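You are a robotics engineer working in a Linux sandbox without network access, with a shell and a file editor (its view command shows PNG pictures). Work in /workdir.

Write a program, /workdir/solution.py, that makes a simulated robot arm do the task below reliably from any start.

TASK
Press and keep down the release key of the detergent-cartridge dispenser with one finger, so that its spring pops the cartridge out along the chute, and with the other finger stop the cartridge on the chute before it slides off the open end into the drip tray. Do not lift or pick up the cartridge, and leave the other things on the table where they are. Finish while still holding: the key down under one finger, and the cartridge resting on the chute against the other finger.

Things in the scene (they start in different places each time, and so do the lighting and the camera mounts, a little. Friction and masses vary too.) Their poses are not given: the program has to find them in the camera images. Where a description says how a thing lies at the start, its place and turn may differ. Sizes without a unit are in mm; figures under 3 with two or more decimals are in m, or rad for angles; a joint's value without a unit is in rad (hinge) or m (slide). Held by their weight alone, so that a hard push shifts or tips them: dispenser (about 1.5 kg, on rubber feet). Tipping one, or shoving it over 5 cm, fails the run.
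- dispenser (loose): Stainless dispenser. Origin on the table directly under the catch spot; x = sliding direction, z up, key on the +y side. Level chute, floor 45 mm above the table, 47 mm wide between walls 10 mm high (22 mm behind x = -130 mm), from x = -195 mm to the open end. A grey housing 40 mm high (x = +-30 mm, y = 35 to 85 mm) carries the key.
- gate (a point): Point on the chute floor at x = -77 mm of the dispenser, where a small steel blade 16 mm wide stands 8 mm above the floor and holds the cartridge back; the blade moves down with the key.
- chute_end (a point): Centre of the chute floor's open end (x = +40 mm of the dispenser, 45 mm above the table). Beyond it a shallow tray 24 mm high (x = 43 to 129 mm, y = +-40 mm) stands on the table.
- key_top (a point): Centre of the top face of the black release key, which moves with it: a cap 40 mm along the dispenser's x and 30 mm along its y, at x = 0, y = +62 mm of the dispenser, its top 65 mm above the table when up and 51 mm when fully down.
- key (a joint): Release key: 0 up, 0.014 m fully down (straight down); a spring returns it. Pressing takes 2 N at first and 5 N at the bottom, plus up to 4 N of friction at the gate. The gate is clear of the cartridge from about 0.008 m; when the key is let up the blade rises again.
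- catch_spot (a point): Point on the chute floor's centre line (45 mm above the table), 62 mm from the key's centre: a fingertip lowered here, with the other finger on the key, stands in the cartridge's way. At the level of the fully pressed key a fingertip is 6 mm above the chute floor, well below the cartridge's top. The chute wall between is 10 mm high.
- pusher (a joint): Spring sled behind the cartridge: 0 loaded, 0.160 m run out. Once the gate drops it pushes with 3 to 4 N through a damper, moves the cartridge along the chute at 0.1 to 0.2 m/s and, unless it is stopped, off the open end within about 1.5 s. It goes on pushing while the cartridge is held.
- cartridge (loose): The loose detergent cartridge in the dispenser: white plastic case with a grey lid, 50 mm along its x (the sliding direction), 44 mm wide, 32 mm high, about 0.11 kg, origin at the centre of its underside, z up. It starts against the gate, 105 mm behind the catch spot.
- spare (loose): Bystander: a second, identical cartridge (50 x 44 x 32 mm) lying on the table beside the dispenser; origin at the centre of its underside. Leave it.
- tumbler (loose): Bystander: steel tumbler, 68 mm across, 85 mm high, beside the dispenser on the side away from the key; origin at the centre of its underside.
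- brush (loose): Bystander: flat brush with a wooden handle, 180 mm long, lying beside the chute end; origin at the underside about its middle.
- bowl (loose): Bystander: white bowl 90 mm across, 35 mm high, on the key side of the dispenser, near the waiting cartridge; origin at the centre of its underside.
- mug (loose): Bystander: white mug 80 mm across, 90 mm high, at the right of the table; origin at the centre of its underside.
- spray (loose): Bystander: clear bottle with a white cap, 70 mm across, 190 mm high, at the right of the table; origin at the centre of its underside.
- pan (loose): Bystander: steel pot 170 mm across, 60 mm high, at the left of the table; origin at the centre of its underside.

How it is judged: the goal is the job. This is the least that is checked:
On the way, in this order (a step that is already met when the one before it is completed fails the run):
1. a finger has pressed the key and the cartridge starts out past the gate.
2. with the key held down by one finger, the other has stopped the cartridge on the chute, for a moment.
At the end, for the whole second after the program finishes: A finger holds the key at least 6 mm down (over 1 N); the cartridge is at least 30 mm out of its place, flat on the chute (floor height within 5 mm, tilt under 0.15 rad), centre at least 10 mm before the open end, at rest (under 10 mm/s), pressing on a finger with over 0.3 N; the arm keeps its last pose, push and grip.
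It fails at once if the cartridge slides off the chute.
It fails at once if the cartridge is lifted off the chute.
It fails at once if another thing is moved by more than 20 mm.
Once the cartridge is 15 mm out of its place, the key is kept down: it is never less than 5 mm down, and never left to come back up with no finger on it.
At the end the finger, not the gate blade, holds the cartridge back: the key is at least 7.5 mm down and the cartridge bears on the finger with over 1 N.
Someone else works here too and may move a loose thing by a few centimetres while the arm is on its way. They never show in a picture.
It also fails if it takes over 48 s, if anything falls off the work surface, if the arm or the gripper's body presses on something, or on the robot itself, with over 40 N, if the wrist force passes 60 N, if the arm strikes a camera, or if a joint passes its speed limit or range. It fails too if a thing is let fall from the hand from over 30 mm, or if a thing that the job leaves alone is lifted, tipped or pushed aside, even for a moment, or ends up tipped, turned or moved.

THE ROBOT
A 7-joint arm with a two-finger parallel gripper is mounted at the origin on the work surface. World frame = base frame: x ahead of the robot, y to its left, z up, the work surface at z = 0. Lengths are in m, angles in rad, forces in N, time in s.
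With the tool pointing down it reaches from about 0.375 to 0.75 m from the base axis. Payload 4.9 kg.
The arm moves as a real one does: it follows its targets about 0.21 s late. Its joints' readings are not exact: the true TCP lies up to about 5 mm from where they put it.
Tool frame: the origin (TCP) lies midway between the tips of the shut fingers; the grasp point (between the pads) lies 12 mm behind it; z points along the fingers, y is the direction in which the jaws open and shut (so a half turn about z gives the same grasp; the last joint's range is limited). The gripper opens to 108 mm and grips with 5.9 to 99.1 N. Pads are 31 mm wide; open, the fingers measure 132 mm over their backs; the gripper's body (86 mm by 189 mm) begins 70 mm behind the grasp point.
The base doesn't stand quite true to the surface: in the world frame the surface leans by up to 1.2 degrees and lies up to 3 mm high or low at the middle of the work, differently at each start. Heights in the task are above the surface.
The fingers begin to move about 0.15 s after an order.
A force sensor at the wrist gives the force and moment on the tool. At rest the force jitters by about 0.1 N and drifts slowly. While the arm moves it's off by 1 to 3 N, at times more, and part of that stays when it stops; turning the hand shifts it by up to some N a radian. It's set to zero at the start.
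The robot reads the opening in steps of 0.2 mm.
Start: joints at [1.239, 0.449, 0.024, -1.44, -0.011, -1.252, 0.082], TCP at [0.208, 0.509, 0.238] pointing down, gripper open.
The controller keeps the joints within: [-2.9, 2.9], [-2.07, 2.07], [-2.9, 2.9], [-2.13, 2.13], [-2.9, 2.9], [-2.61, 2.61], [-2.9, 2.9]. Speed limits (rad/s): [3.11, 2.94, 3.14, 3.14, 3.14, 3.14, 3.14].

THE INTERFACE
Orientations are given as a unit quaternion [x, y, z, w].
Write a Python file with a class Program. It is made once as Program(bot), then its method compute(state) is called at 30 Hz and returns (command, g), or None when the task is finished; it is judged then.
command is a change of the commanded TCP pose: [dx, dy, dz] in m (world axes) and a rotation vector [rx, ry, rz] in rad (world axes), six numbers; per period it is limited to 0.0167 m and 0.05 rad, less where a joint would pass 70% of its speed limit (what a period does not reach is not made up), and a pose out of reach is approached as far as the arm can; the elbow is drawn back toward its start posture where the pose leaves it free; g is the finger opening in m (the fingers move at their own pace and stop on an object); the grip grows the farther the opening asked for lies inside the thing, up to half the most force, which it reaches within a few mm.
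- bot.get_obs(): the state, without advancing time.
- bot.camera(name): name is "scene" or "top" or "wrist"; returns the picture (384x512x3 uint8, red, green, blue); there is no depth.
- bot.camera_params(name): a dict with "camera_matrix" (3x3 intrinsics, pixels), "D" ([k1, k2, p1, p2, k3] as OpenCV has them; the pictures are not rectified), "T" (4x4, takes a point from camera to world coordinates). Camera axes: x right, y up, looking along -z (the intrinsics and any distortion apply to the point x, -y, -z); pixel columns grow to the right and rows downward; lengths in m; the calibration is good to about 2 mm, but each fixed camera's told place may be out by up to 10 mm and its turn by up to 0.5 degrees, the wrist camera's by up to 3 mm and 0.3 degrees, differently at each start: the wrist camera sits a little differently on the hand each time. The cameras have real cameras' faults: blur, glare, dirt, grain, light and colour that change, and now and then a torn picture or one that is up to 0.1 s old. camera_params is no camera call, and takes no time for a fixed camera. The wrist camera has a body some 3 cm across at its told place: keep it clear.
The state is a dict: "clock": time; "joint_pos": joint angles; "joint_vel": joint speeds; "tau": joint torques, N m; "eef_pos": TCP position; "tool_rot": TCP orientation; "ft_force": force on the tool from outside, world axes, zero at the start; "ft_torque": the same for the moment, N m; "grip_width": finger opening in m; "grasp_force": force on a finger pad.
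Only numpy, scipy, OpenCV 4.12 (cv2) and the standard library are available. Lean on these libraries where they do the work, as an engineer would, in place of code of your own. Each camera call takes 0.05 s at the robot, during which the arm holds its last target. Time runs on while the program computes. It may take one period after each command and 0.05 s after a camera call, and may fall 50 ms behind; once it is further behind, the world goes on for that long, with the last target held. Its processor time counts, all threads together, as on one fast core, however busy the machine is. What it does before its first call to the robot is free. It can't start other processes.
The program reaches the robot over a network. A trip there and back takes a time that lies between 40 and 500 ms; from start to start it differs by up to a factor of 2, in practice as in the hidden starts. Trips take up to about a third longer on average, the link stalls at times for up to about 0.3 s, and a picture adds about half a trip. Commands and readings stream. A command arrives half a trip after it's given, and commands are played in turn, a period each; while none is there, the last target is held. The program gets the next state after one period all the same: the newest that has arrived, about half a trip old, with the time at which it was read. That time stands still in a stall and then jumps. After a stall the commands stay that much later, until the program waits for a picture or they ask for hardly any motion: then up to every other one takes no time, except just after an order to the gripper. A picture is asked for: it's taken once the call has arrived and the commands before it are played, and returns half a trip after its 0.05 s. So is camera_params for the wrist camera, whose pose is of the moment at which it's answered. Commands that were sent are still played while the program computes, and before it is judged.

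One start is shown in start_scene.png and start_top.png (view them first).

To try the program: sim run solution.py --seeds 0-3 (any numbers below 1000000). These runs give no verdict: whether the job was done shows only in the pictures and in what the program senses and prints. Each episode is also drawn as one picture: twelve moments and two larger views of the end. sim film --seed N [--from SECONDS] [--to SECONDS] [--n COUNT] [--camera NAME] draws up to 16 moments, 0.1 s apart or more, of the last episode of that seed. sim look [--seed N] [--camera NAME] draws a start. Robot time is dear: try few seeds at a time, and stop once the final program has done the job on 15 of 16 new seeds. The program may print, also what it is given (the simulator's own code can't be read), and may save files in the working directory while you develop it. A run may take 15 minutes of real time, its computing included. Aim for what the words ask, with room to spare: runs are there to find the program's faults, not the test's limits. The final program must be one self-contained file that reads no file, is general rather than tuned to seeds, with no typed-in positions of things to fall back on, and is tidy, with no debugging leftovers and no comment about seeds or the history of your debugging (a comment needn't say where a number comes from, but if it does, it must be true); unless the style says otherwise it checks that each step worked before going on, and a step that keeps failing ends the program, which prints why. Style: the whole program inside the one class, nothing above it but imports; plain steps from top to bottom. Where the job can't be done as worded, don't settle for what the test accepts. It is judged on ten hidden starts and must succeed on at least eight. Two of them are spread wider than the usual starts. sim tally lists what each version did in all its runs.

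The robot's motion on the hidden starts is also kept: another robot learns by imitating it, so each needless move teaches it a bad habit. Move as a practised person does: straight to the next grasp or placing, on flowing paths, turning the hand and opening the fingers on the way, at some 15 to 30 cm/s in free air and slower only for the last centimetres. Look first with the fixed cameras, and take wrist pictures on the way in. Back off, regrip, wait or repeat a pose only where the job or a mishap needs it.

View /workdir/start_scene.png

View /workdir/start_top.png

```bash
cd /workdir; ls -la; sim --help; sim run --help; sim look --help; sim film --help; python3 -c "import numpy, scipy, cv2; print(numpy.__version__, scipy.__version__, cv2.__version__)"; nproc
```

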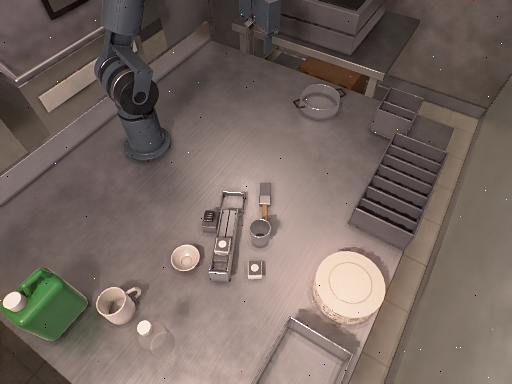

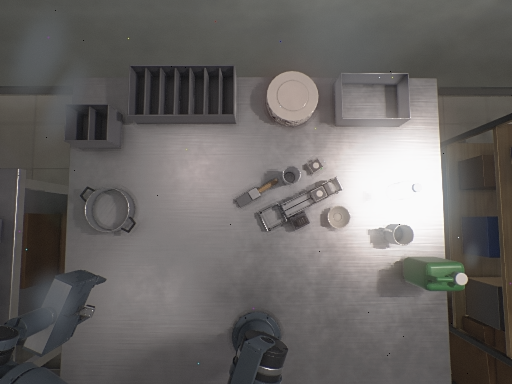

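```text
total 496
drwxr-xr-x  3 agent agent   4096 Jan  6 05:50 .
drwxr-xr-x 23 root  root    4096 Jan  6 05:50 ..
drwxr-xr-x  2 agent agent   4096 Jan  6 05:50 pics
-rw-r--r--  1 agent agent 271201 Jan  1  1970 start_scene.png
-rw-r--r--  1 agent agent 217226 Jan  1  1970 start_top.png
usage: sim [-h] {run,look,film,tally} ...

positional arguments:
  {run,look,film,tally}

options:
  -h, --help            show this help message and exit
usage: sim run [-h] [--seeds SEEDS] [--film] program

positional arguments:
  program

options:
  -h, --help     show this help message and exit
  --seeds SEEDS
  --film
usage: sim look [-h] [--seed SEED] [--camera CAMERA]

options:
  -h, --help       show this help message and exit
  --seed SEED
  --camera CAMERA
usage: sim film [-h] [--seed SEED] [--from START] [--to STOP] [--n N]
                [--camera CAMERA]

options:
  -h, --help       show this help message and exit
  --seed SEED
  --from START
  --to STOP
  --n N
  --camera CAMERA
2.3.5 1.16.1 4.12.0
4
```

```bash
cd /workdir; for s in 0 1 2 3 4 5; do sim look --seed $s; done; sim look --seed 0 --camera wrist; ls -la pics; sim tally
```

```text
picture: /workdir/pics/look_1.png
picture: /workdir/pics/look_2.png
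picture: /workdir/pics/look_3.png
picture: /workdir/pics/look_4.png
picture: /workdir/pics/look_5.png
picture: /workdir/pics/look_6.png
picture: /workdir/pics/look_7.png
total 2044
drwxr-xr-x 2 agent agent   4096 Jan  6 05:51 .
drwxr-xr-x 3 agent agent   4096 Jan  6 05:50 ..
-rw-r--r-- 1 agent agent 373470 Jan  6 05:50 look_1.png
-rw-r--r-- 1 agent agent 259605 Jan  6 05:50 look_2.png
-rw-r--r-- 1 agent agent 266260 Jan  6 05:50 look_3.png
-rw-r--r-- 1 agent agent 272845 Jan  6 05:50 look_4.png
-rw-r--r-- 1 agent agent 260636 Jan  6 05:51 look_5.png
-rw-r--r-- 1 agent agent 402392 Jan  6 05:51 look_6.png
-rw-r--r-- 1 agent agent 233420 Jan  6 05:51 look_7.png
no runs yet
```

```bash
cd /workdir; python3 -c "
import cv2,numpy as np
ims=[cv2.imread(f'pics/look_{i}.png') for i in range(1,8)]
print([i.shape for i in ims])
cv2.imwrite('m.png',np.vstack([np.hstack(ims[:3]),np.hstack(ims[3:6])]))
a=cv2.imread('start_scene.png')[170:300,170:300];b=cv2.imread('start_top.png')[130:260,225:355]
cv2.imwrite('z.png',cv2.resize(np.hstack([a,b]),None,fx=6,fy=6,interpolation=cv2.INTER_CUBIC))
"
```

View /workdir/m.png

View /workdir/z.png

View /workdir/pics/look_7.png

```text
[(384, 512, 3), (384, 512, 3), (384, 512, 3), (384, 512, 3), (384, 512, 3), (384, 512, 3), (384, 512, 3)]
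```

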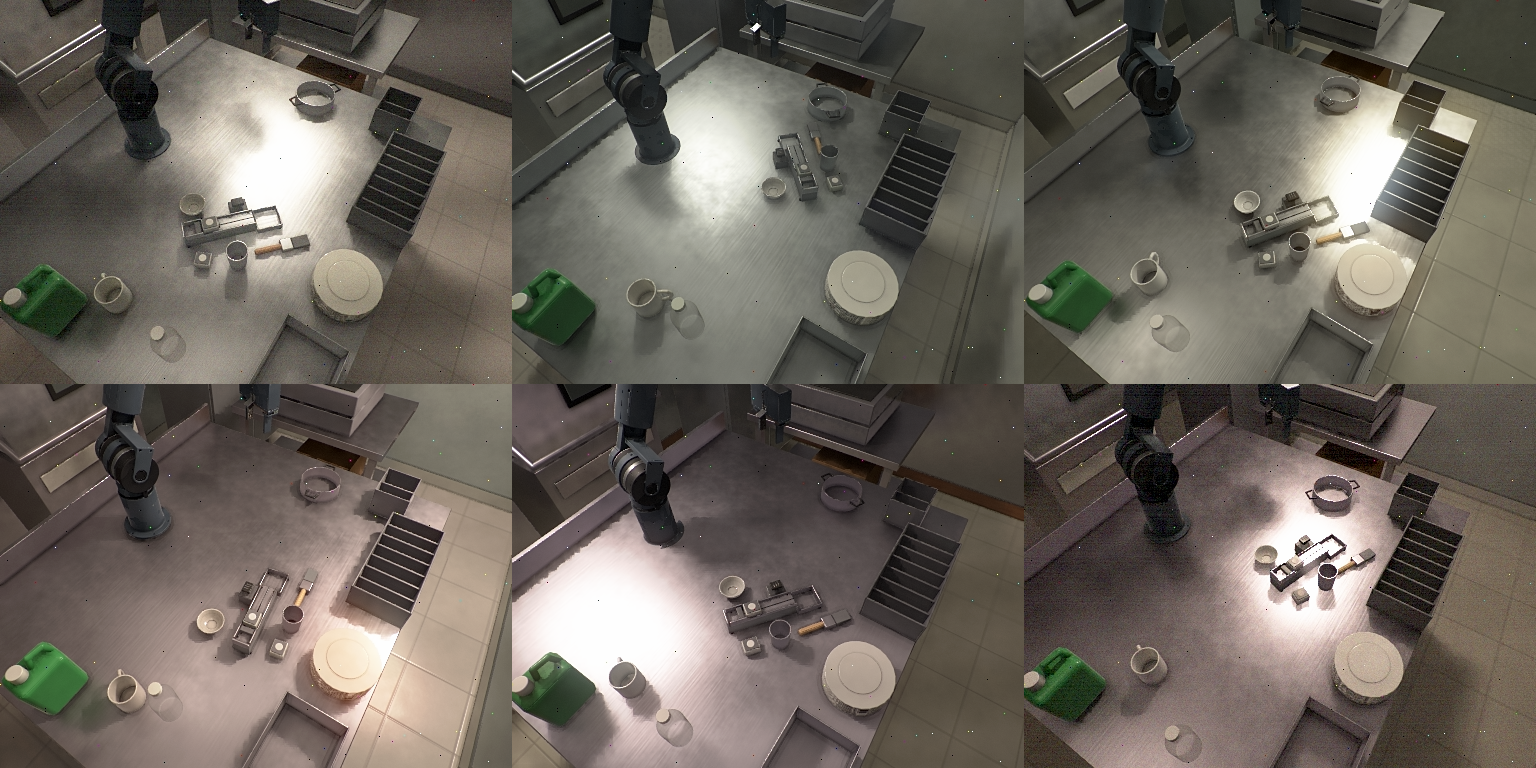

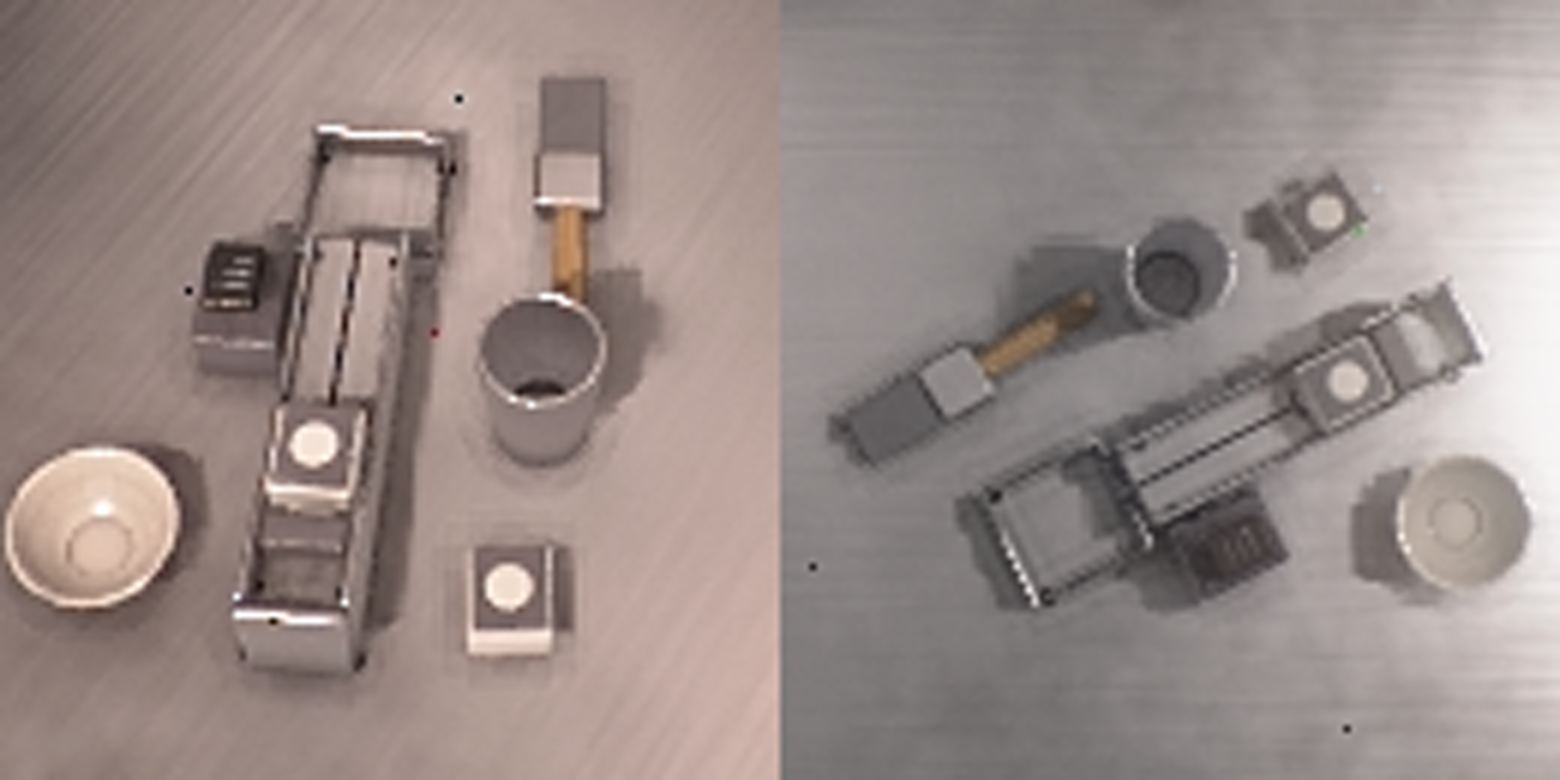

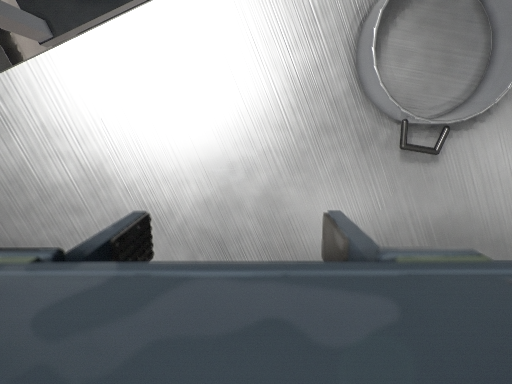

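```bash
cd /workdir; mkdir -p data; cat > probe.py <<'E'
import numpy as np, pickle, time, os
class Program:
    def __init__(s,bot):
        s.bot=bot
    def compute(s,st):
        d={'st':st}
        print(st)
        for n in ['scene','top','wrist']:
            d[n]=(s.bot.camera(n),s.bot.camera_params(n)); print(n,d[n][1],s.bot.get_obs()['clock'])
        k=len(os.listdir('/workdir/data'))
        pickle.dump(d,open(f'/workdir/data/p_{time.time():.3f}.pkl','wb'))
        return None
E
sim run probe.py --seeds 0-1; ls data pics
```

```text
seed 0: ran (2.53 s)
  peaks (forces smoothed over 0.04 s; joint_speed as a share of its limit): {'wrist_N': 0.03, 'joint_speed': 0.0}
  printed:
    {'clock': 0.0, 'joint_pos': array([ 1.23919953,  0.44931783,  0.02435418, -1.44024402, -0.01105189,
           -1.25232659,  0.08160429]), 'joint_vel': array([-9.45262166e-04, -7.53953196e-04, -8.92850338e-04,  4.52750507e-05,
            5.37980160e-04,  1.06760677e-03,  3.13544688e-04]), 'tau': array([-1.12608077e-01, -4.44815315e+01, -2.13633773e+00,  1.63528716e+01,
           -8.52622080e-01, -7.13668240e-02,  2.44298903e-02]), 'eef_pos': array([0.20792187, 0.50913544, 0.23842749]), 'tool_rot': array([ 8.30106521e-01,  5.57604839e-01, -8.85727636e-05,  1.82822926e-05]), 'ft_force': array([0., 0., 0.]), 'ft_torque': array([-0.00186936, -0.00120917, -0.00281181]), 'grasp_force': 0.0, 'grip_width': 0.107484}
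    scene {'camera_matrix': array([[345.69066667,   0.        , 259.22266667],
           [  0.        , 345.25333333, 191.72933333],
           [  0.        ,   0.        ,   1.        ]]), 'D': array([-0.0562 ,  0.06441,  0.0006 ,  0.00081, -0.02084]), 'T': array([[ 0.85114797, -0.42631059,  0.30627834,  0.89361288],
           [ 0.52489971,  0.68539123, -0.50469709, -0.59995971],
           [ 0.00523723,  0.59033732,  0.80713966,  1.02397366],
           [ 0.        ,  0.        ,  0.        ,  1.        ]])} 0.25
    top {'camera_matrix': array([[312.56 ,   0.   , 259.212],
           [  0.   , 312.12 , 193.892],
           [  0.   ,   0.   ,   1.   ]]), 'D': array([-0.05513,  0.06234, -0.00062,  0.00087, -0.02063]), 'T': array([[-0.01018996,  0.99521631, -0.09716306,  0.43721192],
           [-0.99990428, -0.01105077, -0.00832545, -0.02815545],
           [-0.00935935,  0.09706893,  0.99523365,  1.20787793],
           [ 0.        ,  0.        ,  0.        ,  1.        ]])} 0.5917
    wrist {'camera_matrix': array([[314.144,   0.   , 261.828],
           [  0.   , 313.744, 194.684],
           [  0.   ,   0.   ,   1.   ]]), 'D': array([-5.493e-02,  6.111e-02, -2.000e-05,  1.050e-03, -2.057e-02]), 'T': array([[ 9.25481627e-01,  3.70096961e-01,  8.06969468e-02,
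             2.48379667e-01],
           [-3.78792283e-01,  9.04008268e-01,  1.98205594e-01,
             5.63686232e-01],
           [ 4.04580710e-04, -2.14003016e-01,  9.76832916e-01,
             4.28337968e-01],
           [ 0.00000000e+00,  0.00000000e+00,  0.00000000e+00,
             1.00000000e+00]])} 1.1333
seed 1: ran (2.12 s)
  peaks (forces smoothed over 0.04 s; joint_speed as a share of its limit): {'wrist_N': 0.02, 'joint_speed': 0.0}
  printed:
    {'clock': 0.0, 'joint_pos': array([ 1.23921354,  0.4493205 ,  0.02435383, -1.44024674, -0.01104878,
           -1.25232623,  0.08159888]), 'joint_vel': array([-0.00090391, -0.00026103,  0.001109  ,  0.00108014,  0.00089116,
            0.00051541,  0.0002345 ]), 'tau': array([-7.01105680e-01, -4.37194547e+01, -2.24900482e+00,  1.65249192e+01,
           -8.71670027e-01, -3.71819814e-03,  2.38530482e-02]), 'eef_pos': array([0.20791348, 0.5091373 , 0.23842495]), 'tool_rot': array([ 8.30101457e-01,  5.57612377e-01, -9.14370835e-05,  1.87284970e-05]), 'ft_force': array([0., 0., 0.]), 'ft_torque': array([ 0.00277472, -0.00634844,  0.00187825]), 'grasp_force': 0.0, 'grip_width': 0.107484}
    scene {'camera_matrix': array([[345.69066667,   0.        , 259.22266667],
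           [  0.        , 345.25333333, 191.72933333],
           [  0.        ,   0.        ,   1.        ]]), 'D': array([-0.0562 ,  0.06441,  0.0006 ,  0.00081, -0.02084]), 'T': array([[ 0.85666826, -0.40253846,  0.32261786,  0.91404393],
           [ 0.51581437,  0.67739376, -0.52447425, -0.60769406],
           [-0.00741827,  0.61571137,  0.78793685,  0.98019676],
           [ 0.        ,  0.        ,  0.        ,  1.        ]])} 0.175
    top {'camera_matrix': array([[312.56 ,   0.   , 259.212],
           [  0.   , 312.12 , 193.892],
           [  0.   ,   0.   ,   1.   ]]), 'D': array([-0.05513,  0.06234, -0.00062,  0.00087, -0.02063]), 'T': array([[-0.02002735,  0.99566291, -0.09085304,  0.4346209 ],
           [-0.99979123, -0.02031245, -0.0022144 , -0.00128407],
           [-0.00405024,  0.09078973,  0.99586185,  1.224974  ],
           [ 0.        ,  0.        ,  0.        ,  1.        ]])} 0.4083
    wrist {'camera_matrix': array([[314.144,   0.   , 261.828],
           [  0.   , 313.744, 194.684],
           [  0.   ,   0.   ,   1.   ]]), 'D': array([-5.493e-02,  6.111e-02, -2.000e-05,  1.050e-03, -2.057e-02]), 'T': array([[ 9.25486836e-01,  3.70083243e-01,  8.07001234e-02,
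             2.48372946e-01],
           [-3.78779561e-01,  9.04012198e-01,  1.98211984e-01,
             5.63688029e-01],
           [ 4.01037925e-04, -2.14010139e-01,  9.76831357e-01,
             4.28336232e-01],
           [ 0.00000000e+00,  0.00000000e+00,  0.00000000e+00,
             1.00000000e+00]])} 0.7583
2 run
data:
p_1799214694.215.pkl
p_1799214694.813.pkl

pics:
look_1.png
look_2.png
look_3.png
look_4.png
look_5.png
look_6.png
look_7.png
```

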